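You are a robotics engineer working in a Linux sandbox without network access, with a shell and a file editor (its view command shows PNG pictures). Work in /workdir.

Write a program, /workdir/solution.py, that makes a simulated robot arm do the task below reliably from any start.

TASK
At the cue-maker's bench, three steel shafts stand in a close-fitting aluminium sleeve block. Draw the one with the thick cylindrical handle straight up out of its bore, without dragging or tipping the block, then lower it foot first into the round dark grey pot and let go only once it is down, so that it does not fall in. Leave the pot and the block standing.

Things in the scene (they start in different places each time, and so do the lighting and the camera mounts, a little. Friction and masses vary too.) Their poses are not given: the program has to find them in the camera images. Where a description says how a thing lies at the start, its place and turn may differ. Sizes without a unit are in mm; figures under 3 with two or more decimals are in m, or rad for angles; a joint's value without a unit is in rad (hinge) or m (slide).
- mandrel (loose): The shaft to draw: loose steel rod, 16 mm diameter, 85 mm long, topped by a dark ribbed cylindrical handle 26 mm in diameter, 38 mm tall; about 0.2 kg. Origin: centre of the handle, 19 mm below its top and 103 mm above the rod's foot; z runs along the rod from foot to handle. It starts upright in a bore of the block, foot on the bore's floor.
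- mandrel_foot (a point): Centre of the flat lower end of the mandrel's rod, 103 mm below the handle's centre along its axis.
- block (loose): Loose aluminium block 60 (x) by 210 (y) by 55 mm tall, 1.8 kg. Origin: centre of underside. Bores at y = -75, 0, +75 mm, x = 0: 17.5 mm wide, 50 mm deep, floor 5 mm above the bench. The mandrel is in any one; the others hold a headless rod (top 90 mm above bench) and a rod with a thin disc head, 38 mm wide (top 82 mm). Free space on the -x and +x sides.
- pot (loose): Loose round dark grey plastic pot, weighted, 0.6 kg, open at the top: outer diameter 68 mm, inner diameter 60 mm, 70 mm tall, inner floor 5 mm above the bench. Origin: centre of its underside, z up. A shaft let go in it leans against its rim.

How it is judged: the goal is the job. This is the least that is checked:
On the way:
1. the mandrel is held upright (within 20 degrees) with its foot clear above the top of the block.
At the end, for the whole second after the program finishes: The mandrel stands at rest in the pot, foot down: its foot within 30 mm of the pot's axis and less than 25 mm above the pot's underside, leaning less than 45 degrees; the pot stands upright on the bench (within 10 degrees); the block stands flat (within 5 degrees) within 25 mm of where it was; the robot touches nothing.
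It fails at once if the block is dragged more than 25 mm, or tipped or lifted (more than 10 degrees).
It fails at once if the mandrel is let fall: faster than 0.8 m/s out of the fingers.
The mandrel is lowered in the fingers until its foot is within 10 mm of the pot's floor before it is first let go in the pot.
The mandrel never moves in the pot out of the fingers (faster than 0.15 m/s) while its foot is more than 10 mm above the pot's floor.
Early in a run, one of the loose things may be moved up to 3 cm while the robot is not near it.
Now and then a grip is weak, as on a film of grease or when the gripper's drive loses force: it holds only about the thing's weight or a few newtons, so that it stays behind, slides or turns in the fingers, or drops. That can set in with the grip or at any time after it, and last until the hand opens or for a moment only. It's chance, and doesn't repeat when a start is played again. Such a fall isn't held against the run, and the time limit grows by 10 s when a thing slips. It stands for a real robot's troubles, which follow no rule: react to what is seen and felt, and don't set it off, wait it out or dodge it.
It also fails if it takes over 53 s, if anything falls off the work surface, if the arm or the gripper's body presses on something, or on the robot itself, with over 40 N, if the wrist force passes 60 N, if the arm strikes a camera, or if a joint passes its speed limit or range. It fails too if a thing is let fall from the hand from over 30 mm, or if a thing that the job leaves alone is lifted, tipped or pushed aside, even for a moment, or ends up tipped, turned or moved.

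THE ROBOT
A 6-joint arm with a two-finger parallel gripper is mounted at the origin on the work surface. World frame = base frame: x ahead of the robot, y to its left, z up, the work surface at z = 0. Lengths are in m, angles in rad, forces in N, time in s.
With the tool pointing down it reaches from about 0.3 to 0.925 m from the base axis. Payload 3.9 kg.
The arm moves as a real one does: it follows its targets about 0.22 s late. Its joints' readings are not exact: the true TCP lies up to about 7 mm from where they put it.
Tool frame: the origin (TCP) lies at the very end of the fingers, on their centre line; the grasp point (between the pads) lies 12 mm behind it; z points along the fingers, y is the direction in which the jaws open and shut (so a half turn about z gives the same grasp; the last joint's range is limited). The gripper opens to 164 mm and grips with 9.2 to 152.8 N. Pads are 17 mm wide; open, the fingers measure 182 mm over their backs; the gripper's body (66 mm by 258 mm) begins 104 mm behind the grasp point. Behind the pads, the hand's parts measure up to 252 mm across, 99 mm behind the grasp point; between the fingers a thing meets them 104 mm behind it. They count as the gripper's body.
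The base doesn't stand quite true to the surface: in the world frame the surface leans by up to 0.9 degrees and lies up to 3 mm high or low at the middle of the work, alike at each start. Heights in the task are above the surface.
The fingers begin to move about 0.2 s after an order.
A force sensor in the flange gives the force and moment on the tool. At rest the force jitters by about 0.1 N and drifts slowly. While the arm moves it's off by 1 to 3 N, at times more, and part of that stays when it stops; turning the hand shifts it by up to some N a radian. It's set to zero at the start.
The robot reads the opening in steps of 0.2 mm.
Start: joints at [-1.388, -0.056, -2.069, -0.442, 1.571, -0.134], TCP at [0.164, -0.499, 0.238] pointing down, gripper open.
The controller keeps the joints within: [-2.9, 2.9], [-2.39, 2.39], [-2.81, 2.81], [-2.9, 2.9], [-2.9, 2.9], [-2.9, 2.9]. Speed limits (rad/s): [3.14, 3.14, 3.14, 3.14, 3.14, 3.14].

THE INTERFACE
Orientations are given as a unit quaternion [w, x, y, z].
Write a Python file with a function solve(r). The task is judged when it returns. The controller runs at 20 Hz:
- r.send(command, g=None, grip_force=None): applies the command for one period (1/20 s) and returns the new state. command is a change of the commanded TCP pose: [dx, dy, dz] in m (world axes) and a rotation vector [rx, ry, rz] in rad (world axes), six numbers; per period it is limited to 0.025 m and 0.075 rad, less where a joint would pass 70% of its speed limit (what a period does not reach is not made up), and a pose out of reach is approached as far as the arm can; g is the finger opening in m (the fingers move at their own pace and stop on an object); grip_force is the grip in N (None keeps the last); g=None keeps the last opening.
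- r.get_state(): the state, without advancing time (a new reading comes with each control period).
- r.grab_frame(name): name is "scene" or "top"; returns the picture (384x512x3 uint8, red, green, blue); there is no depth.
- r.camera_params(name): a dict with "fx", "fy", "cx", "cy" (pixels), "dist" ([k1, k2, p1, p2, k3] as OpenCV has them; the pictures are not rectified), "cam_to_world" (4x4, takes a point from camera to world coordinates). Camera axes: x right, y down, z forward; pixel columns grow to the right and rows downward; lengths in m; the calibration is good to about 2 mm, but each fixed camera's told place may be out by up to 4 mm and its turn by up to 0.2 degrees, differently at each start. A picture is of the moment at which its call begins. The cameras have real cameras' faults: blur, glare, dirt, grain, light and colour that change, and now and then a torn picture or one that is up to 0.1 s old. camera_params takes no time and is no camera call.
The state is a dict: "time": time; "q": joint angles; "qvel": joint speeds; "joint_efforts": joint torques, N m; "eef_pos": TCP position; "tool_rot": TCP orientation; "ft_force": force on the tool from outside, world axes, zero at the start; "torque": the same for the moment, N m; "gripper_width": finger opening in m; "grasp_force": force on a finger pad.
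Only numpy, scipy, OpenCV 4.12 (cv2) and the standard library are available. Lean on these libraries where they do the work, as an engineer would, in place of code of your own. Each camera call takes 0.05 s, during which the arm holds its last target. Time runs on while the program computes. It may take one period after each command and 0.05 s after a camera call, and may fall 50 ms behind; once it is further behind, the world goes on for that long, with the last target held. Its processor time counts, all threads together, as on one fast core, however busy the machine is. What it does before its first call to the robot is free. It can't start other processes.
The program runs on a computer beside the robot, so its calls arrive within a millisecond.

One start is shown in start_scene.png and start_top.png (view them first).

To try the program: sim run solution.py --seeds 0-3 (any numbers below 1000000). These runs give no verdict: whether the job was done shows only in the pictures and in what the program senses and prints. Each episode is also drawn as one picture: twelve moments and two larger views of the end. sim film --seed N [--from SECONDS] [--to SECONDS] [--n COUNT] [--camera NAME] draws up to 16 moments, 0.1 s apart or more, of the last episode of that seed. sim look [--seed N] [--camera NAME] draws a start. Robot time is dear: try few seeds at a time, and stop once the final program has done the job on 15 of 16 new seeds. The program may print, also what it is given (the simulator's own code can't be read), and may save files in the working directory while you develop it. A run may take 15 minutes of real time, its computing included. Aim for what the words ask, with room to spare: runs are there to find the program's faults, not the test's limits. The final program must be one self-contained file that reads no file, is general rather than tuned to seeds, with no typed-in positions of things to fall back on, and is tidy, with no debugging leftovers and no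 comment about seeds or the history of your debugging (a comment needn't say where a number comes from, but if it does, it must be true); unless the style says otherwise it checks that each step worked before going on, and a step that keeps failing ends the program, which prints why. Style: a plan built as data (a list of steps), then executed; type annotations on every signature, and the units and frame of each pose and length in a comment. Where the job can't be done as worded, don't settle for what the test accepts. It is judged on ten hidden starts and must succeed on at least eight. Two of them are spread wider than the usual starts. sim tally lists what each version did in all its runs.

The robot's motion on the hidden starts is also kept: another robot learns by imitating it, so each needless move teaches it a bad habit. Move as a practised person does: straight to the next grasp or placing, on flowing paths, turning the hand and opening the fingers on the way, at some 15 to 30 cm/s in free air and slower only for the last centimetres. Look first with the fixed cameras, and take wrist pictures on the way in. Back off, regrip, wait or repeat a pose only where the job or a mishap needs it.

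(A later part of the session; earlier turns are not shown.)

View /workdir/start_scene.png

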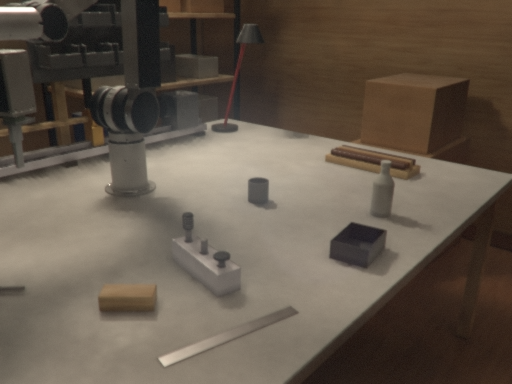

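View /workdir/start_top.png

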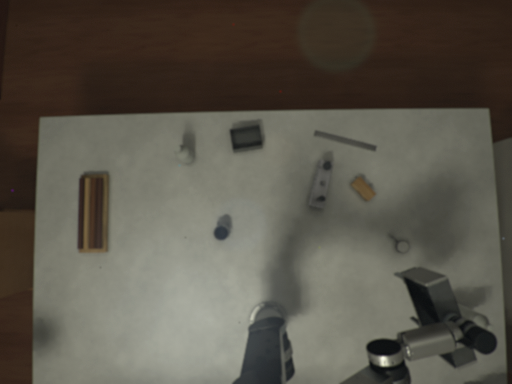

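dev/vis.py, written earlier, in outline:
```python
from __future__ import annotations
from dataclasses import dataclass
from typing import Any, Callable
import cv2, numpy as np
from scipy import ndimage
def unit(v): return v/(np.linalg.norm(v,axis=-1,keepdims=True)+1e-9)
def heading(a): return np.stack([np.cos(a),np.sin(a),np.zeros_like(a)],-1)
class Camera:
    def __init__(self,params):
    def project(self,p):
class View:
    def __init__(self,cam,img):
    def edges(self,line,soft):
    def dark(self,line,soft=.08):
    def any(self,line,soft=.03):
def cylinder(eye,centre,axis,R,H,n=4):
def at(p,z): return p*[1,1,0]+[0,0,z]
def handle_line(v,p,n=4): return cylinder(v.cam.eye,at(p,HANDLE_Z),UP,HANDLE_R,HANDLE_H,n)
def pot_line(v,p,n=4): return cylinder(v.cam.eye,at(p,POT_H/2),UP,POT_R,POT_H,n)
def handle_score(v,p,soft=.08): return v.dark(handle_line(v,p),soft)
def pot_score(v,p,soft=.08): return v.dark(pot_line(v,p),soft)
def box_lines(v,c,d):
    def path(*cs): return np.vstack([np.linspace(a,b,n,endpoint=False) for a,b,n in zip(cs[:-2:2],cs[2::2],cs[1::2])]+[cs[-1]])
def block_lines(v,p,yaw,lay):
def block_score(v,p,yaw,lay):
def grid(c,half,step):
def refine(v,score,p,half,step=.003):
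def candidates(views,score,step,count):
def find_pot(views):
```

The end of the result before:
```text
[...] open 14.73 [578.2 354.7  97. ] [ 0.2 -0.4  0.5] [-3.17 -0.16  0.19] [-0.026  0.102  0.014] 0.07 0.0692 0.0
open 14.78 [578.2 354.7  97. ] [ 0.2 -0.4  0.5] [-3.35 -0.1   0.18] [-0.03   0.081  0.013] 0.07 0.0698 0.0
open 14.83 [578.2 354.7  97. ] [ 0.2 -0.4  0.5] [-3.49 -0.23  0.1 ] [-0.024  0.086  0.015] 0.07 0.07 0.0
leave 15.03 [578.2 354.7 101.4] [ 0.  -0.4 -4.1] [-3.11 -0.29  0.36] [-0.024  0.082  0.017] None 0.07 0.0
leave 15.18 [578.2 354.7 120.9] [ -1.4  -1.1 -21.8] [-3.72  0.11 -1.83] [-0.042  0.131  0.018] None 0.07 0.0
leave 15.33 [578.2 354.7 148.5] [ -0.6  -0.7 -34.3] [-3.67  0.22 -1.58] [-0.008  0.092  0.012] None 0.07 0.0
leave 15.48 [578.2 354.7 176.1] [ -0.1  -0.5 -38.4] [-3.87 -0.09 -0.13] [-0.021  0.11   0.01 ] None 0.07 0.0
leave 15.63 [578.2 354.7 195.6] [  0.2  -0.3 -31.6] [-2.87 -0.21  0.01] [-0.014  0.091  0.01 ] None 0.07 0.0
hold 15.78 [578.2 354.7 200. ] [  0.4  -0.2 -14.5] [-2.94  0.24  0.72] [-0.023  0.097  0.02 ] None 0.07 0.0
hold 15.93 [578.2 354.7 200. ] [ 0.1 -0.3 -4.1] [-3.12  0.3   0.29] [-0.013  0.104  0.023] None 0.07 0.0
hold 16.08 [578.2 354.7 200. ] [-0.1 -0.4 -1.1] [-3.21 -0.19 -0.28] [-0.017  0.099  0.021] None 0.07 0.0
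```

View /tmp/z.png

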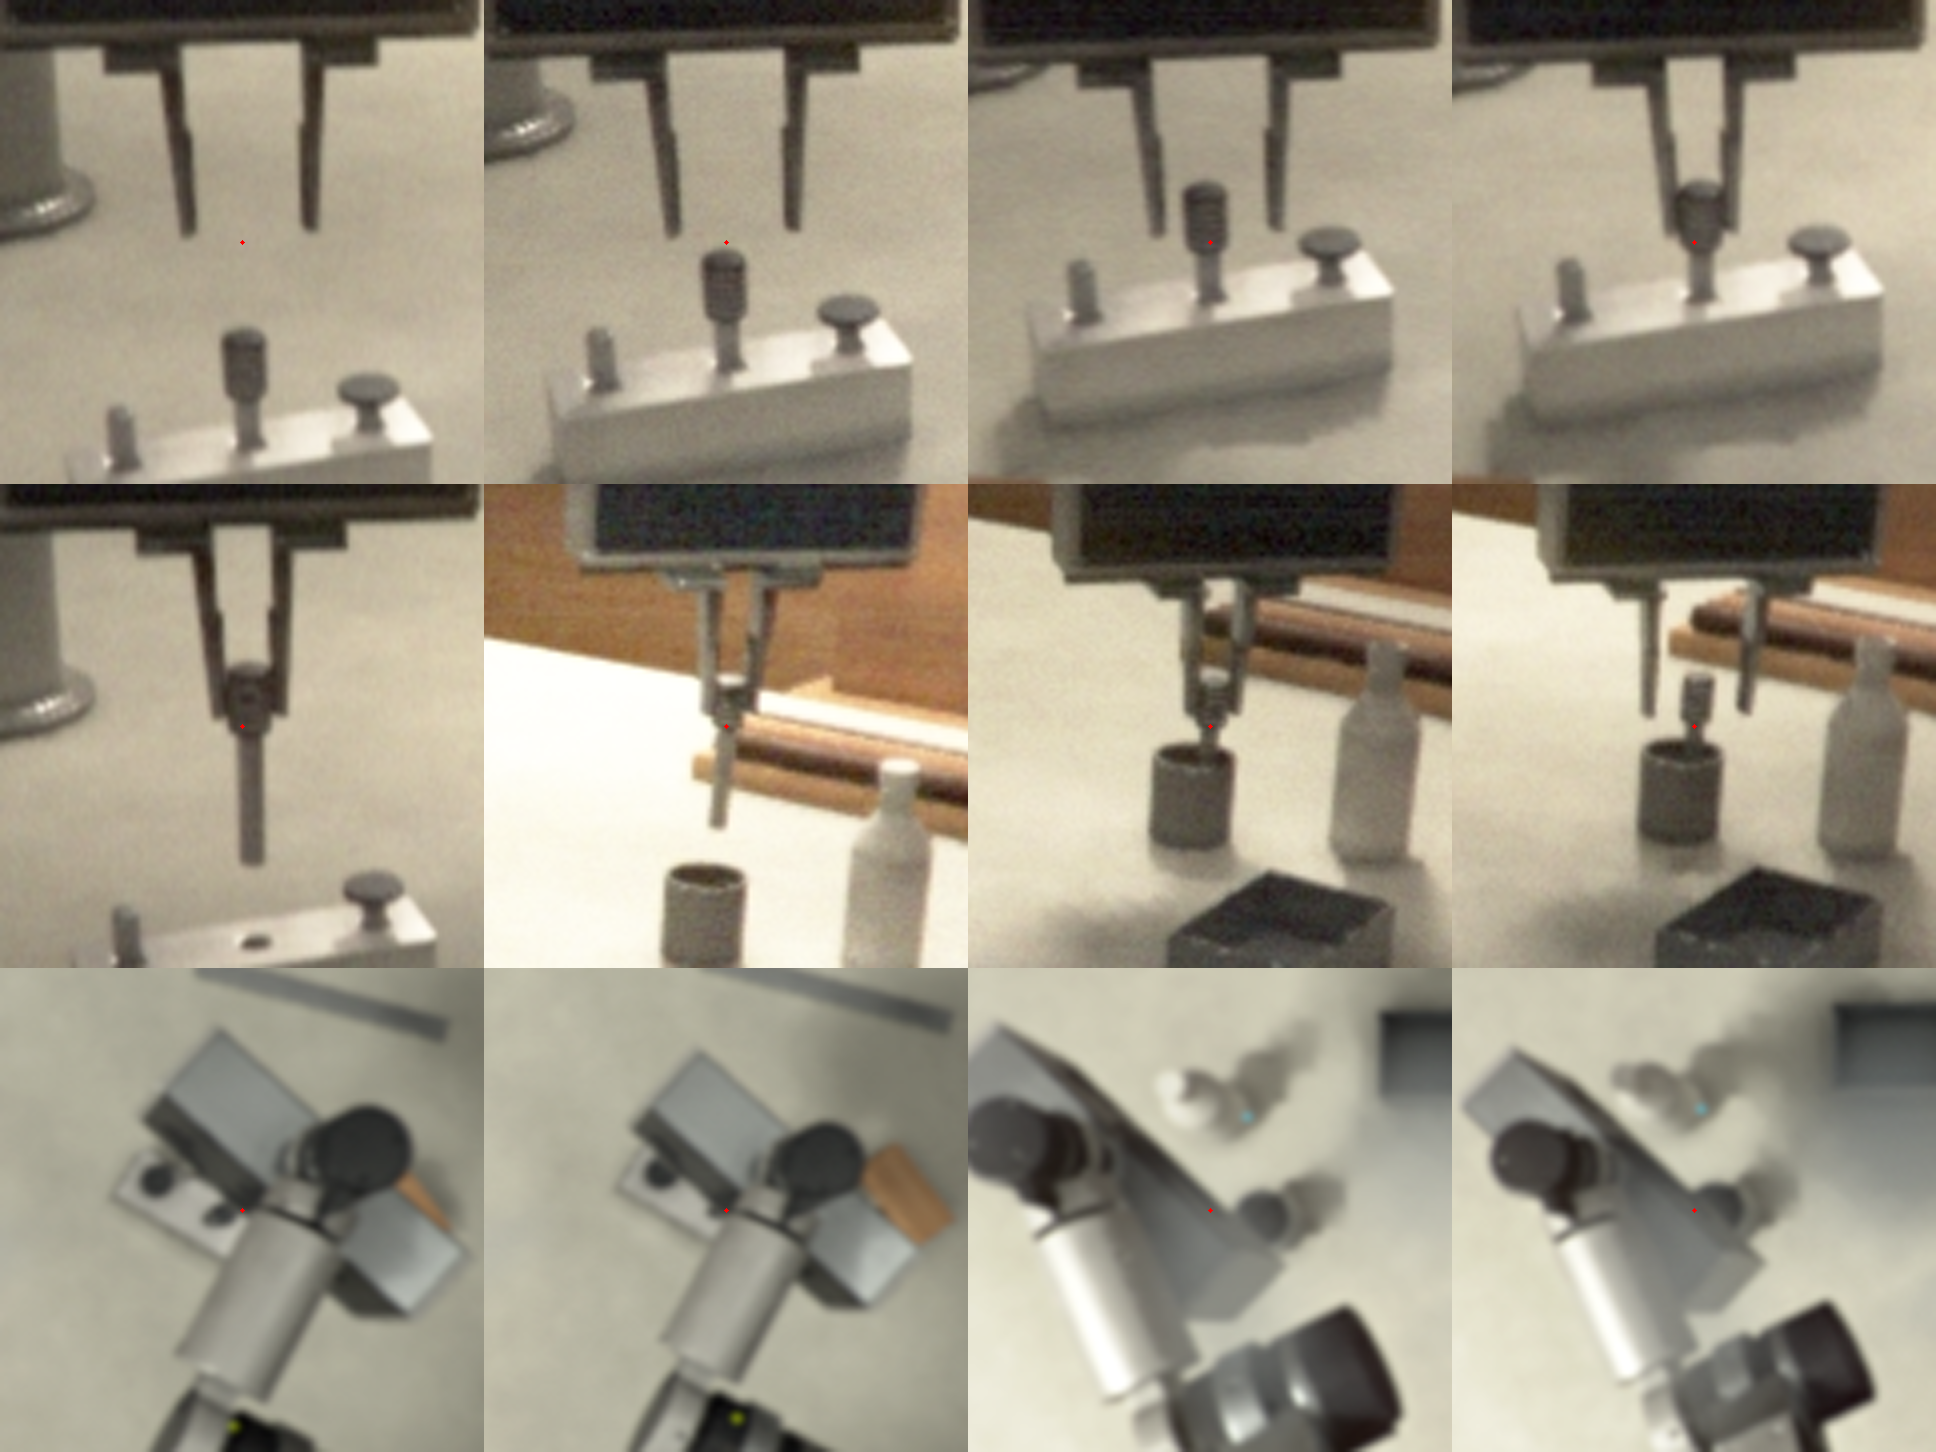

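```bash
cd /workdir; cat > dev/t3.py <<'E'
import sys,pickle;sys.path.insert(0,'dev')
from vis import *
from scipy.spatial.transform import Rotation as Ro
log,frames,params,h,pot,p,b=pickle.load(open('dev/log/ex_56480974.pkl','rb'))
cams={c:Camera(params[c]) for c in params}
def rect(tags,x,Z=3,y0=-150,y1=150,z0=-30,z1=300):
    acc=[]
    for tag,c,s,f in frames:
        if c=='scene' and tag in tags:
            v=View(cams[c],f);R=Ro.from_quat(s['tool_rot'],scalar_first=True).as_matrix()
            d=unit(at(v.cam.eye-s['eef_pos'],0));l=np.cross(UP,d)
            Y,H=np.meshgrid(np.arange(y0,y1,1/Z)/1e3,np.arange(z1,z0,-1/Z)/1e3)
            P=s['eef_pos']+Y[...,None]*l+H[...,None]*UP+x*d
            acc.append(cv2.remap(v.img,v.cam.project(P),None,cv2.INTER_CUBIC).astype(float))
    im=np.clip(np.mean(acc,0)*1.4,0,255).astype(np.uint8)
    for y in range(y0,y1,10): cv2.line(im,((y-y0)*Z,0),((y-y0)*Z,8 if y%50 else 20),(255,0,0))
    for z in range(z0,z1,10):
        for y in range(y0,y1,10): cv2.circle(im,((y-y0)*Z,(z1-z)*Z),1 if (y%50 or z%50) else 3,(255,0,0),-1)
    return im
cv2.imwrite('/tmp/z.png',np.hstack([rect(('hover1','hover2','around'),.0085),rect(('hover1','hover2','around'),.033)])[...,::-1])
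E
python3 dev/t3.py
```

View /tmp/z.png

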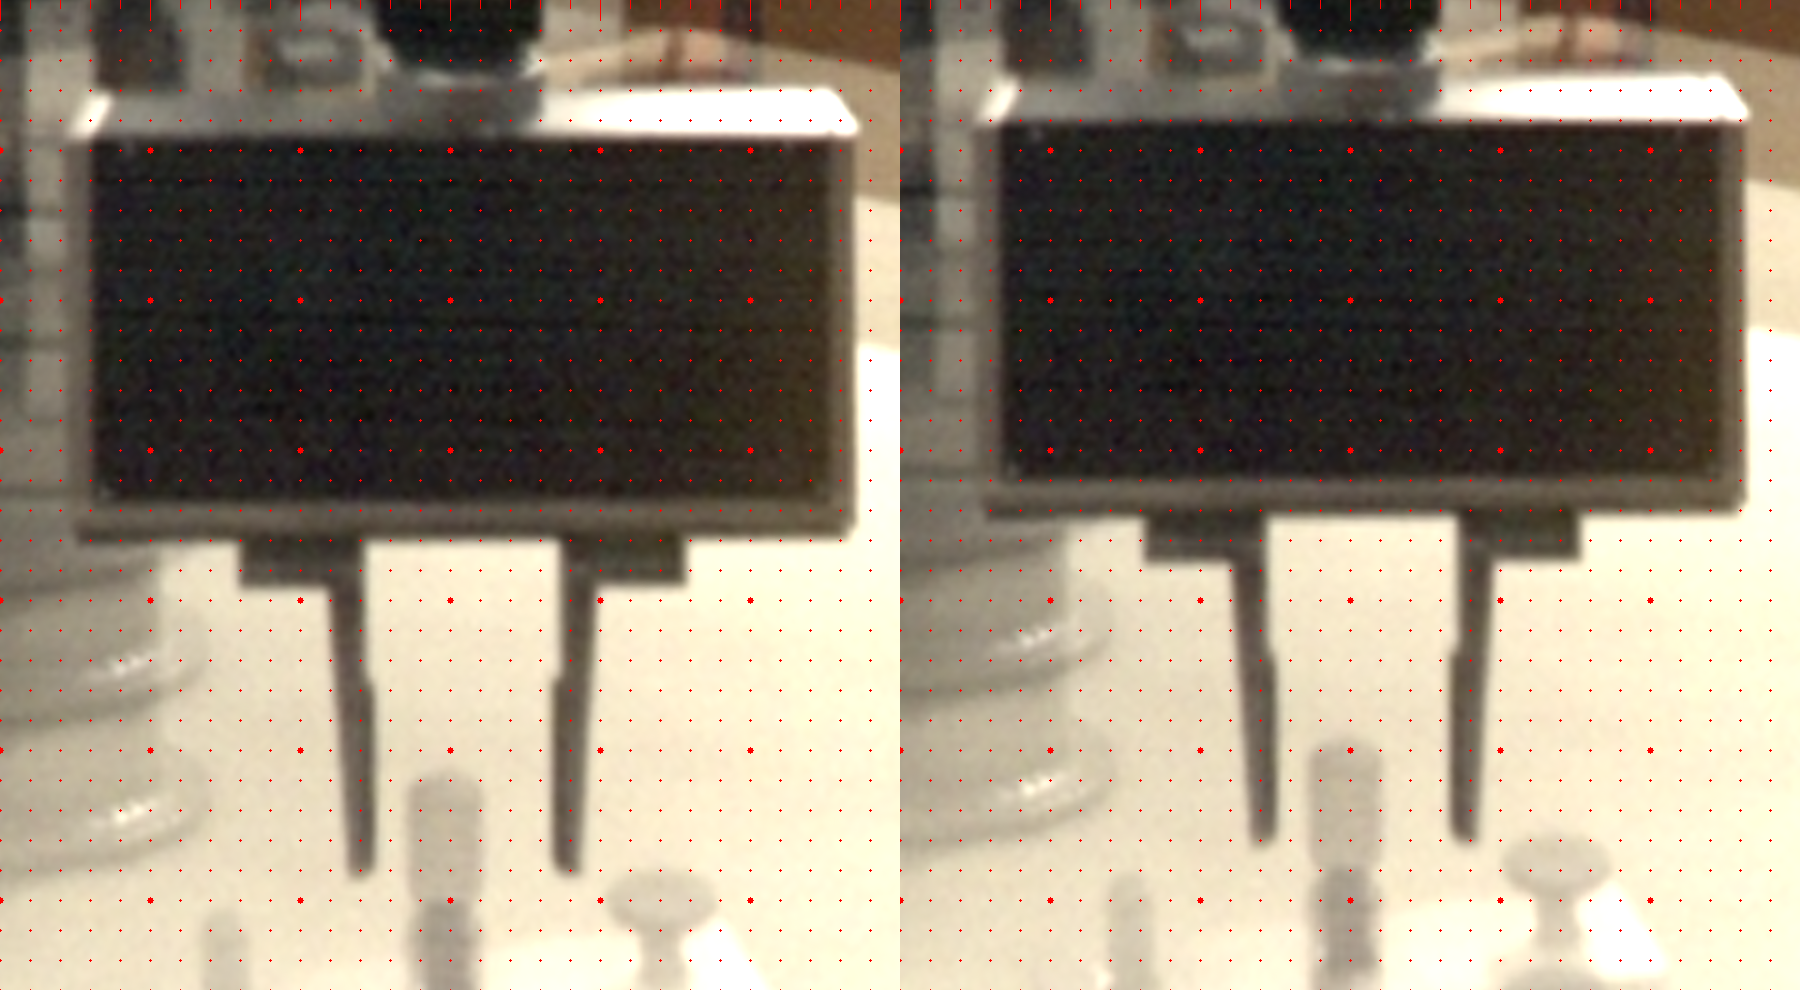

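```bash
cd /workdir; cat > solution.py <<'E'
"""Draw the handled mandrel out of the sleeve block and stand it in the pot.

Things are found by fitting their outlines to both fixed cameras. On the way
in, the hand is fitted to the same pictures, which cancels the errors of the
cameras and of the joint readings. The work is a list of steps; after a mishap
the mandrel is looked for and a new list is made for where it is.

Units are m, rad, N and s. Everything is in the world (robot base) frame unless
a comment says otherwise. A "pose" of a thing is [x, y, z, yaw]. "Seen" places
are where the cameras put them, "arm" places where the joint readings do.
"""
from __future__ import annotations

from collections import Counter
from dataclasses import dataclass, field
from functools import partial
from typing import Any, Callable, Iterator, Sequence

import cv2
import numpy as np
from scipy import ndimage
from scipy.spatial.transform import Rotation, Slerp

cv2.setNumThreads(1)

Array = np.ndarray
UP = np.array([0.0, 0.0, 1.0])  # unit vector, world frame

# Sizes of the things, m, each in its own frame.
HANDLE_RADIUS, HANDLE_LENGTH = 0.013, 0.038
ROD_RADIUS = 0.008
FOOT_DROP = 0.103  # handle's centre to foot
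STANDING_HEIGHT = 0.108  # handle's centre above the bench, in a bore or in the pot
BLOCK_SIZE = np.array([0.060, 0.210, 0.055])
BORE_PITCH, BORE_DEPTH = 0.075, 0.050
DISC_RADIUS, DISC_THICKNESS, DISC_TOP = 0.019, 0.008, 0.082
PLAIN_ROD_TOP = 0.090
POT_RADIUS, POT_HEIGHT, POT_DEPTH = 0.034, 0.070, 0.065
# Disc rod, plain rod and block centre, in bore pitches from the mandrel along the block.
LAYOUTS = ((1, 2, 1), (2, 1, 1), (1, -1, 0))

# The hand, m, tool frame.
BODY_SIZE = np.array([0.066, 0.258, 0.135])
BODY_START = 0.116  # behind the TCP
SENSOR_LEVER = 0.31  # force sensor to the pads
WRIST_LEVER = 0.40  # wrist axes to the TCP
# A finger's outline: (outward from the pad's face, behind the TCP).
FINGER = np.array([(0.003, 0.097), (0.003, 0.066), (0.0, 0.064), (0.0, 0.0),
                   (0.0085, 0.0), (0.0145, 0.097), (0.044, 0.097)])
FINGER_HALF_WIDTH = 0.0085
GRASP_DEPTH = 0.016  # TCP past the handle's centre
OPENING = 0.060
EMPTY_WIDTH = 0.020  # a narrower opening has no handle in it

PERIOD = 0.05  # s
CRUISE, DRAW_SPEED, CREEP = 0.27, 0.12, 0.02  # m/s
ACCELERATION = 0.7  # m/s^2
TURN_RATE = 0.9  # rad/s
GRIP, FIRM_GRIP = 18.0, 60.0  # N
TOUCH_FORCE, BUMP_FORCE = 2.5, 8.0  # N
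REACH = (0.30, 0.925)  # m from the base axis
MAX_TRIES = 3
DEADLINE = 50.0  # s
CAMERA_WEIGHTS = {"scene": 1.0, "top": 0.15}


class Mishap(Exception):
    """A step did not work; the message says why."""


# ------------------------------------------------------------------ geometry

def unit(v: Array) -> Array:
    return v / (np.linalg.norm(v, axis=-1, keepdims=True) + 1e-9)


def level(v: Array) -> Array:
    """The horizontal part of world vectors."""
    return v * np.array([1.0, 1.0, 0.0])


def heading(yaw: Array) -> Array:
    """Horizontal unit vectors, world frame, for angles from +x (rad)."""
    return np.stack([np.cos(yaw), np.sin(yaw), np.zeros_like(yaw)], axis=-1)


def polyline(corners: Sequence[Sequence[float]] | Array, pieces: Sequence[int]) -> Array:
    """The corners joined up, each leg cut into so many pieces."""
    legs = [np.linspace(a, b, n, endpoint=False) for a, b, n in zip(corners, corners[1:], pieces)]
    return np.vstack(legs + [corners[-1]])


def cylinder_outline(eye: Array, centre: Array, axis: Array, radius: float, length: float) -> Array:
    """Silhouettes (..., n, 3) of cylinders, clockwise as seen from eye. World frame, m."""
    along = np.sum((eye - centre) * axis, axis=-1, keepdims=True)
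    near_end = axis * np.where(along < 0, -1.0, 1.0)
    facing = unit(eye - centre - along * axis)
    arc = np.linspace(0, np.pi, 6)
    half = np.vstack([np.c_[-np.cos(arc), -np.sin(arc), np.full(6, 0.5)],
                      [(1, 0, 0.25), (1, 0, 0), (1, 0, -0.25)]]) * (radius, radius, length)
    basis = np.stack(np.broadcast_arrays(np.cross(near_end, facing), facing, near_end), axis=-2)
    return centre[..., None, :] + np.vstack([half, -half, half[:1]]) @ basis


BOX_RIM = polyline([(1, 1, 1), (1, -1, 1), (-1, -1, 1), (-1, 1, 1), (1, 1, 1)], [8, 3, 8, 3])
BOX_SKIRT = polyline([(1, -1, 1), (1, -1, 0), (1, 1, 0), (-1, 1, 0), (-1, 1, 1)], [2, 8, 3, 2])


def box_outlines(eye: Array, base: Array, along: Array, size: Array) -> tuple[Array, Array]:
    """Top rim and visible lower edges of upright boxes; base is the underside's centre (world, m)."""
    halves = [side * np.sign(np.sum((eye - base) * side, axis=-1, keepdims=True)) * span / 2
              for side, span in ((np.cross(along, UP), size[0]), (along, size[1]))]
    basis = np.stack(np.broadcast_arrays(*halves, UP * size[2]), axis=-2)
    return base[..., None, :] + BOX_RIM @ basis, base[..., None, :] + BOX_SKIRT @ basis


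# -------------------------------------------------------------------- vision

class Camera:
    """A fixed camera, as a pinhole once its pictures are undistorted."""

    def __init__(self, name: str, params: dict[str, Any]) -> None:
        lens = np.array([[params["fx"], 0, params["cx"]], [0, params["fy"], params["cy"]], [0, 0, 1.0]])
        to_world = np.asarray(params["cam_to_world"])
        self.name = name
        self.eye = to_world[:3, 3]  # world frame, m
        self.matrix = lens @ to_world[:3, :3].T
        self.maps = cv2.initUndistortRectifyMap(lens, np.asarray(params["dist"]), None, lens,
                                                (512, 384), cv2.CV_32FC1)

    def project(self, points: Array) -> Array:
        """World points (m) to pixels."""
        rays = ((points.reshape(-1, 3) - self.eye) @ self.matrix.T).reshape(points.shape)
        return (rays[..., :2] / rays[..., 2:]).astype(np.float32)


class View:
    """The gradients of log brightness in a picture, or in the median of several."""

    def __init__(self, camera: Camera, pictures: Sequence[Array]) -> None:
        logs = [np.log(cv2.cvtColor(p, cv2.COLOR_RGB2GRAY).astype(np.float32) + 10) for p in pictures]
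        image = np.median([g - g.mean() for g in logs], axis=0) if len(logs) > 1 else logs[0]
        image = cv2.remap(image, *camera.maps, cv2.INTER_LINEAR, borderMode=cv2.BORDER_REPLICATE)
        image = cv2.GaussianBlur(image, (0, 0), 0.7)
        self.camera, self.eye = camera, camera.eye
        self.gradient = cv2.merge([cv2.Sobel(image, -1, 1, 0, scale=1 / 8),
                                   cv2.Sobel(image, -1, 0, 1, scale=1 / 8)])

    def _steps(self, outline: Array, faint: float) -> tuple[Array, Array]:
        """Outward brightening (-1..1) across each piece of the outlines, and its share of the length."""
        pixels = self.camera.project(outline)
        piece = np.diff(pixels, axis=-2)
        middle = pixels[..., :-1, :] + piece / 2
        slope = cv2.remap(self.gradient, middle.reshape(-1, *middle.shape[-2:]), None,
                          cv2.INTER_LINEAR).reshape(middle.shape)
        length = np.hypot(piece[..., 0], piece[..., 1]) + 1e-6
        across = (slope[..., 0] * piece[..., 1] - slope[..., 1] * piece[..., 0]) / length
        return (across / (np.hypot(slope[..., 0], slope[..., 1]) + faint),
                length / length.sum(axis=-1, keepdims=True))

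    def dark_inside(self, outline: Array) -> Array:
        """How well clockwise outlines (world, m) enclose something dark, -1..1."""
        step, share = self._steps(outline, 0.04)
        return np.sum(step * share, axis=-1)

    def on_edges(self, outline: Array) -> Array:
        """How well outlines (world, m) run along edges of either sign, 0..1."""
        step, share = self._steps(outline, 0.012)
        return np.sum(step * step * share, axis=-1)


Score = Callable[[View, Array], Array]


def pot_score(view: View, pose: Array) -> Array:
    """pose: the centre of the pot's underside."""
    centre = pose[..., :3] + UP * POT_HEIGHT / 2
    return view.dark_inside(cylinder_outline(view.eye, centre, UP, POT_RADIUS, POT_HEIGHT))


def handle_score(view: View, pose: Array, axis: Array = UP) -> Array:
    """pose: the handle's centre; axis: from foot to handle."""
    return view.dark_inside(cylinder_outline(view.eye, pose[..., :3], axis, HANDLE_RADIUS, HANDLE_LENGTH))


def mandrel_score(view: View, pose: Array, axis: Array) -> Array:
    """pose: the handle's centre; axis: from foot to handle."""
    bare = FOOT_DROP - HANDLE_LENGTH / 2  # m
    rod = cylinder_outline(view.eye, pose[..., :3] - axis * (FOOT_DROP - bare / 2), axis, ROD_RADIUS, bare)
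    return 0.55 * handle_score(view, pose, axis) + 0.45 * view.on_edges(rod)


def lying_axis(yaw: Array) -> Array:
    """Foot-to-handle unit vector, world frame, of a mandrel lying on the bench."""
    return unit(heading(yaw) + UP * (HANDLE_RADIUS - ROD_RADIUS) / (FOOT_DROP - HANDLE_LENGTH / 2))


def lying_score(view: View, pose: Array) -> Array:
    """pose: the handle's centre and the foot-to-handle heading."""
    return mandrel_score(view, pose, lying_axis(pose[..., 3]))


def block_score(view: View, pose: Array, layout: tuple[int, int, int]) -> Array:
    """pose: the centre of the standing mandrel's handle and the heading of the row of bores."""
    along = heading(pose[..., 3])
    disc, rod, base = (pose[..., :3] - UP * STANDING_HEIGHT + along * BORE_PITCH * n for n in layout)
    bare = PLAIN_ROD_TOP - BLOCK_SIZE[2]  # m
    disc = cylinder_outline(view.eye, disc + UP * (DISC_TOP - DISC_THICKNESS / 2), UP, DISC_RADIUS, DISC_THICKNESS)
    rod = cylinder_outline(view.eye, rod + UP * (PLAIN_ROD_TOP - bare / 2), UP, ROD_RADIUS, bare)
    rim, skirt = box_outlines(view.eye, base, along, BLOCK_SIZE)
    return (0.28 * handle_score(view, pose) + 0.2 * view.dark_inside(disc) + 0.07 * view.on_edges(rod)
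            + 0.27 * view.on_edges(rim) + 0.18 * view.on_edges(skirt))


def fingers_score(view: View, tcp: Array, jaw: Array, width: float) -> Array:
    """The fingers, pointing down and seen side on; tcp in the world frame, width in m."""
    facing = unit(level(view.eye - tcp))[..., None, :]
    right = jaw * np.sign(np.cross(UP, facing) @ jaw)[..., None]
    profile = polyline(FINGER, [3, 1, 6, 2, 8, 4])
    tips = tcp[..., None, :] + facing * FINGER_HALF_WIDTH
    fingers = [tips + side * right * (width / 2 + profile[:, :1]) + UP * profile[:, 1:] for side in (1, -1)]
    return (view.dark_inside(fingers[0][..., ::-1, :]) + view.dark_inside(fingers[1])) / 2


def body_score(view: View, tcp: Array, jaw: Array) -> Array:
    """The gripper's body, pointing down and seen from above; tcp in the world frame."""
    rim, skirt = box_outlines(view.eye, tcp + UP * BODY_START, unit(level(jaw)), BODY_SIZE)
    return 0.7 * view.on_edges(rim) + 0.3 * view.on_edges(skirt)


def best_fit(score: Callable[[Array], Array], start: Array, strides: Array,
             counts: Sequence[int], levels: int = 3) -> tuple[Array, float]:
    """Search start +- counts * strides (one row per direction), then ever finer about the best."""
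    for _ in range(levels):
        grid = np.stack(np.meshgrid(*[np.arange(-n, n + 1) for n in counts]), axis=-1)
        trials = start + grid.reshape(-1, len(counts)) @ strides
        scores = score(trials)
        start, strides, counts = trials[np.argmax(scores)], strides / 3, [min(n, 2) for n in counts]
    return start, float(scores.max())


def fit_on_bench(view: View, score: Score, pose: Array, span: float,
                 turns: int = 0, levels: int = 3) -> tuple[Array, float]:
    """Best pose within span (m) in x and y and so many 4 degree turns."""
    stride = 0.0035  # m
    strides = np.array([(stride, 0, 0, 0), (0, stride, 0, 0), (0, 0, 0, np.radians(4))])
    count = round(span / stride)
    return best_fit(partial(score, view), pose, strides, (count, count, turns), levels)


def triangulate(points: dict[str, Array], rays: dict[str, Array]) -> Array:
    """The point (world, m) nearest each camera's line through its point along its unit ray."""
    across = {name: CAMERA_WEIGHTS[name] * (np.eye(3) - np.outer(ray, ray)) for name, ray in rays.items()}
    return np.linalg.solve(sum(across.values()), sum(across[name] @ points[name] for name in across))


class Thing:
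    """A thing fitted in both cameras, and followed afterwards in case it is moved."""

    def __init__(self, views: Sequence[View], score: Score, pose: Array, turns: int = 0) -> None:
        fits = {v.camera.name: fit_on_bench(v, score, pose, 0.024, turns) for v in views}
        points = {name: fit[0][:3] for name, fit in fits.items()}
        rays = {v.camera.name: unit(points[v.camera.name] - v.eye) for v in views}
        self.score, self.turns, self.fits = score, turns, fits
        self.origin = triangulate(points, rays)  # seen, m
        miss = sum(np.linalg.norm(np.cross(self.origin - points[n], rays[n])) for n in rays)  # m
        self.quality = np.mean([fit[1] for fit in fits.values()]) - 15 * max(0.0, miss - 0.012)
        self.shifts = [np.zeros(4)] * 3  # changes of pose, the latest last

    @property
    def shift(self) -> Array:
        return np.median(self.shifts[-3:], axis=0)

    @property
    def place(self) -> Array:
        """Where it is seen now, world frame, m."""
        return self.origin + self.shift[:3]

    @property
    def in_doubt(self) -> bool:
        """Whether the last picture showed a move that no other has confirmed."""
        return bool(np.linalg.norm((self.shifts[-1] - self.shift)[:3]) > 0.004)

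    def track(self, view: View) -> None:
        """Note any move. A view in which the thing is hidden is ignored."""
        pose, first_score = self.fits[view.camera.name]
        unmoved_score = self.score(view, pose + self.shift)
        if unmoved_score > 0.88 * first_score:
            self.shifts.append(self.shift)
            return
        moved, score = fit_on_bench(view, self.score, pose, 0.035, 2 * self.turns)
        if score > max(0.78 * first_score, unmoved_score + 0.08):
            self.shifts.append(moved - pose)


def likely_places(views: Sequence[View], score: Score, height: float, stride: float, count: int) -> Array:
    """The poses within reach, at a height (m), that score best in both views together."""
    poses = np.stack(np.meshgrid(np.arange(0.1, REACH[1], stride), np.arange(-0.75, 0.75, stride),
                                 [height], [0.0]), axis=-1)[:, :, 0, 0]
    radius = np.hypot(poses[..., 0], poses[..., 1])
    reachable = (radius > REACH[0] - 0.05) & (radius < REACH[1])
    total = np.zeros(radius.shape)
    for view in views:
        scores = np.zeros(radius.shape)
        scores[reachable] = score(view, poses[reachable])
        total += ndimage.gaussian_filter(ndimage.maximum_filter(scores, 3), 0.6)
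    peaks = reachable & (total == ndimage.maximum_filter(total, 7))
    return poses[peaks][np.argsort(-total[peaks])[:count]]


def find_pot(views: Sequence[View]) -> Thing:
    pots = [Thing(views, pot_score, pose) for pose in likely_places(views, pot_score, 0.0, 0.009, 4)]
    return max(pots, key=lambda pot: pot.quality)


def find_block(views: Sequence[View]) -> Thing:
    """The block with its three shafts; the thing's place is the centre of the mandrel's handle."""
    spins = np.outer(np.radians(np.arange(0, 360, 3)), (0, 0, 0, 1))
    guesses = []
    for pose in likely_places(views, handle_score, STANDING_HEIGHT, 0.007, 10):
        anchors = [fit_on_bench(view, handle_score, pose, 0.014, levels=2)[0] for view in views]
        for layout in LAYOUTS:
            scores = sum(block_score(view, anchor + spins, layout) for view, anchor in zip(views, anchors))
            guesses.append((scores.max(), pose + spins[np.argmax(scores)], layout))
    guesses.sort(key=lambda guess: -guess[0])
    blocks = [Thing(views, partial(block_score, layout=layout), pose, 1) for _, pose, layout in guesses[:4]]
    return max(blocks, key=lambda block: block.quality)
E
cat > dev/t1.py <<'E'
import sys,pickle,time;sys.path.insert(0,'.')
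from solution import *
import solution as S
np.set_printoptions(precision=3,suppress=True)
L=pickle.load(open('dev/looks.pkl','rb'));old=pickle.load(open('dev/res.pkl','rb'))
made=[];T0=S.Thing
class Rec(T0):
    def __init__(s,*a): super().__init__(*a);made.append(s)
S.Thing=Rec;Q=[]
for s in range(160):
    d=L[s];t=time.process_time();V=[View(Camera(c,d[c+'_p']),[d[c]]) for c in ('scene','top')]
    made.clear();p=find_pot(V);p2=max([m.quality for m in made if np.linalg.norm(m.place-p.place)>.02]+[0]);made.clear()
    b=find_block(V);b2=max([m.quality for m in made if np.linalg.norm(m.place-b.place)>.02]+[0]);t=time.process_time()-t
    dp=np.linalg.norm(p.place[:2]-old[s][0][1][1][:2]);db=np.linalg.norm(b.place[:2]-old[s][1][1][1][:2]);Q.append((p.quality,p2,b.quality,b2,t))
    if dp>.014 or db>.014 or p.quality-p2<.15 or b.quality-b2<.1 or b.quality<.5: print(s,np.array(Q[-1]),dp,db,b.place,[f for f in b.fits.values()])
print(np.percentile(Q,[0,2,50,98,100],axis=0))
E
export OMP_NUM_THREADS=1 OPENBLAS_NUM_THREADS=1; python3 dev/t1.py
cat > dev/t4.py <<'E'
import sys,pickle;sys.path.insert(0,'.')
from solution import *
np.set_printoptions(precision=1,suppress=True,linewidth=200)
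log,frames,params,h,pot,p,b=pickle.load(open('dev/log/ex_56480974.pkl','rb'))
cams={c:Camera(c,params[c]) for c in params}
V=[View(cams[c],[f]) for t,c,s,f in frames[:2]];print(find_block(V).place*1e3,find_pot(V).place*1e3)
for tag,c,s,f in frames[2:]:
    v=View(cams[c],[f]);jaw=Rotation.from_quat(s['tool_rot'],scalar_first=True).as_matrix()[:,1];p=s['eef_pos']
    ray=unit(p-v.eye);a=unit(np.cross(ray,UP));st=np.array([a,np.cross(a,ray)])*.002
    q,sc=best_fit((lambda t:fingers_score(v,t,jaw,s['gripper_width'])) if c=='scene' else (lambda t:body_score(v,t,jaw)),p,st,(8,8))
    print(tag,c,(q-p)*1e3,round(sc,2))
E
python3 dev/t4.py
```

```text
8 [0.787 0.46  0.669 0.535 0.285] 0.01648484909743954 0.009413148163041802 [ 0.435 -0.158  0.109] [(array([ 0.432, -0.158,  0.108,  5.422]), 0.6464981436729431), (array([ 0.442, -0.151,  0.108,  5.438]), 0.6917097568511963)]
17 [0.842 0.443 0.669 0.576 0.325] 0.003582584029567467 0.0025178387594350458 [ 0.57  -0.205  0.106] [(array([ 0.573, -0.207,  0.108,  2.5  ]), 0.6317144632339478), (array([ 0.57 , -0.204,  0.108,  2.484]), 0.7067813873291016)]
21 [0.79  0.55  0.58  0.493 0.289] 0.00209358267926981 0.003922020872446334 [ 0.573 -0.179  0.111] [(array([ 0.568, -0.174,  0.108,  2.469]), 0.5460619330406189), (array([ 0.572, -0.181,  0.108,  2.445]), 0.6146597266197205)]
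22 [0.478 0.324 0.691 0.477 0.374] 0.4576220561118989 0.005114087007486819 [ 0.518 -0.124  0.126] [(array([ 0.487, -0.095,  0.108,  3.975]), 0.7280496954917908), (array([ 0.524, -0.121,  0.108,  3.906]), 0.6542863845825195)]
42 [0.697 0.432 0.677 0.444 0.28 ] 0.016177502711227882 0.004839166676036339 [ 0.538 -0.19   0.112] [(array([ 0.531, -0.184,  0.108,  2.888]), 0.7062668800354004), (array([ 0.543, -0.187,  0.108,  2.888]), 0.6472634077072144)]
53 [0.677 0.377 0.716 0.586 0.287] 0.02160634466072994 0.0022612757155484973 [ 0.636 -0.108  0.123] [(array([ 0.615, -0.083,  0.108,  5.476]), 0.7373449802398682), (array([ 0.642, -0.106,  0.108,  5.43 ]), 0.6938769817352295)]
54 [0.783 0.371 0.614 0.358 0.298] 0.014967360936659643 0.014421176589521603 [ 0.428 -0.346  0.107] [(array([ 0.428, -0.349,  0.108,  1.676]), 0.6384744644165039), (array([ 0.436, -0.336,  0.108,  1.652]), 0.6674727201461792)]
73 [0.772 0.45  0.538 0.444 0.275] 0.003432300098888103 0.0017659694984117644 [ 0.641 -0.108  0.108] [(array([ 0.641, -0.108,  0.108,  2.071]), 0.4362574517726898), (array([ 0.64 , -0.109,  0.108,  2.102]), 0.6404248476028442)]
76 [0.627 0.384 0.653 0.494 0.285] 0.021518889247595485 0.012036250808643057 [0.599 0.051 0.123] [(array([0.576, 0.081, 0.108, 4.646]), 0.6714755296707153), (array([0.608, 0.058, 0.108, 4.6  ]), 0.6340446472167969)]
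79 [0.665 0.426 0.59  0.525 0.269] 0.01856359442306357 0.0663492664490514 [ 0.648 -0.128  0.118] [(array([ 0.632, -0.11 ,  0.108,  1.933]), 0.4683343172073364), (array([ 0.656, -0.123,  0.108,  1.848]), 0.71208655834198)]
82 [0.649 0.477 0.679 0.611 0.275] 0.019009486024845573 0.004445493783180521 [ 0.606 -0.148  0.122] [(array([ 0.585, -0.124,  0.108,  2.926]), 0.7436553239822388), (array([ 0.608, -0.15 ,  0.108,  2.872]), 0.613591194152832)]
84 [0.706 0.395 0.746 0.545 0.26 ] 0.01481951434854569 0.004844690406040318 [ 0.484 -0.081  0.117] [(array([ 0.467, -0.065,  0.108,  0.564]), 0.7432557940483093), (array([ 0.487, -0.078,  0.108,  0.463]), 0.7487226724624634)]
89 [0.63  0.512 0.66  0.438 0.231] 0.007619032338743244 0.005336138451923337 [ 0.424 -0.128  0.105] [(array([ 0.429, -0.134,  0.108,  5.153]), 0.6963468194007874), (array([ 0.431, -0.12 ,  0.108,  5.129]), 0.6238416433334351)]
107 [0.813 0.474 0.618 0.536 0.264] 0.004189693997215973 0.00674180477639661 [ 0.44  -0.211  0.105] [(array([ 0.445, -0.216,  0.108,  2.215]), 0.5408720970153809), (array([ 0.445, -0.206,  0.108,  2.199]), 0.6957353949546814)]
109 [0.64  0.412 0.695 0.515 0.3  ] 0.01761219295835381 0.0020239139438880077 [ 0.537 -0.198  0.118] [(array([ 0.522, -0.184,  0.108,  4.549]), 0.6578956246376038), (array([ 0.539, -0.199,  0.108,  4.472]), 0.7327703237533569)]
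119 [0.62  0.386 0.656 0.439 0.23 ] 0.022513074566382428 0.0019871606180363005 [ 0.627 -0.136  0.122] [(array([ 0.605, -0.111,  0.108,  1.639]), 0.6694460511207581), (array([ 0.63 , -0.137,  0.108,  1.577]), 0.6434310674667358)]
120 [0.795 0.333 0.596 0.503 0.329] 0.005447601447156978 0.006053589946107247 [ 0.521 -0.329  0.104] [(array([ 0.527, -0.334,  0.108,  2.379]), 0.5076001882553101), (array([ 0.524, -0.325,  0.108,  2.356]), 0.684790849685669)]
130 [0.76  0.504 0.654 0.458 0.272] 0.004981083146308224 0.014399555218496236 [ 0.442 -0.336  0.1  ] [(array([ 0.458, -0.346,  0.108,  1.16 ]), 0.6921737790107727), (array([ 0.442, -0.333,  0.108,  1.121]), 0.6150071620941162)]
140 [0.454 0.424 0.599 0.478 0.24 ] 0.018791778162148495 0.01208473180973267 [ 0.584 -0.058  0.112] [(array([ 0.576, -0.051,  0.108,  5.453]), 0.5826338529586792), (array([ 0.595, -0.05 ,  0.108,  5.476]), 0.7050750851631165)]
156 [0.757 0.409 0.66  0.492 0.371] 0.0059683557177151614 0.038187912279425286 [ 0.431 -0.188  0.116] [(array([ 0.415, -0.176,  0.108,  1.047]), 0.7070773839950562), (array([ 0.436, -0.185,  0.108,  1.008]), 0.6119601130485535)]
[[0.454 0.213 0.538 0.    0.218]
 [0.627 0.311 0.581 0.32  0.231]
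 [0.787 0.447 0.677 0.485 0.282]
 [0.831 0.569 0.728 0.585 0.371]
 [0.842 0.582 0.746 0.611 0.386]]
[ 554.5 -234.4  109.7] [576.9 353.4  11.9]
hover1 scene [0.9 5.2 7.2] 0.87
hover1 top [7.3 2.7 0.1] 0.59
hover2 scene [0.5 5.4 7.5] 0.86
hover2 top [ 7.3  3.9 -0.2] 0.56
around scene [0.6 5.5 6.8] 0.84
around top [ 3.8  3.7 -0.4] 0.56
closed scene [-0.1  5.3  7.6] 0.69
closed top [ 4.5  4.4 -0.5] 0.57
lifted scene [-0.1  5.   8.9] 0.77
lifted top [7.6 2.6 0.1] 0.61
over scene [2.7 4.6 9.9] 0.55
over top [-4.1  6.   1.6] 0.59
down scene [ 0.   4.4 11.4] 0.5
down top [-0.2  7.6  2.4] 0.63
open scene [-0.3  3.6  9.7] 0.73
open top [2.1 8.4 2.9] 0.62
end scene [1.7 3.8 9. ] 0.72
end top [-3.4  6.   1.7] 0.58
```

```bash
cd /workdir; cat > dev/t5.py <<'E'
import sys,pickle;sys.path.insert(0,'.')
from solution import *
log,frames,params,h,pot,p,b=pickle.load(open('dev/log/ex_56480974.pkl','rb'))
cams={c:Camera(c,params[c]) for c in params};T=[]
for tag,c,s,f in frames[2:]:
    if c!='top' or tag not in('hover1','around','lifted','down'): continue
    cam=cams[c];img=cv2.remap(f,*cam.maps,cv2.INTER_CUBIC);R=Rotation.from_quat(s['tool_rot'],scalar_first=True).as_matrix()
    Z=3;Y,X=np.meshgrid(np.arange(-160,160,1/Z)/1e3,np.arange(-80,80,1/Z)/1e3)
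    P=s['eef_pos']+UP*.251+Y[...,None]*R[:,1]+X[...,None]*R[:,0]
    im=cv2.remap(img,cam.project(P),None,cv2.INTER_CUBIC)
    for y in range(-160,160,10):
        for x in range(-80,80,10): cv2.circle(im,((y+160)*Z,(x+80)*Z),1 if (y%50 or x%50) else 3,(255,0,0),-1)
    T.append(im)
cv2.imwrite('/tmp/z.png',np.vstack([np.hstack(T[:2]),np.hstack(T[2:])])[...,::-1])
E
python3 dev/t5.py
```

View /tmp/z.png

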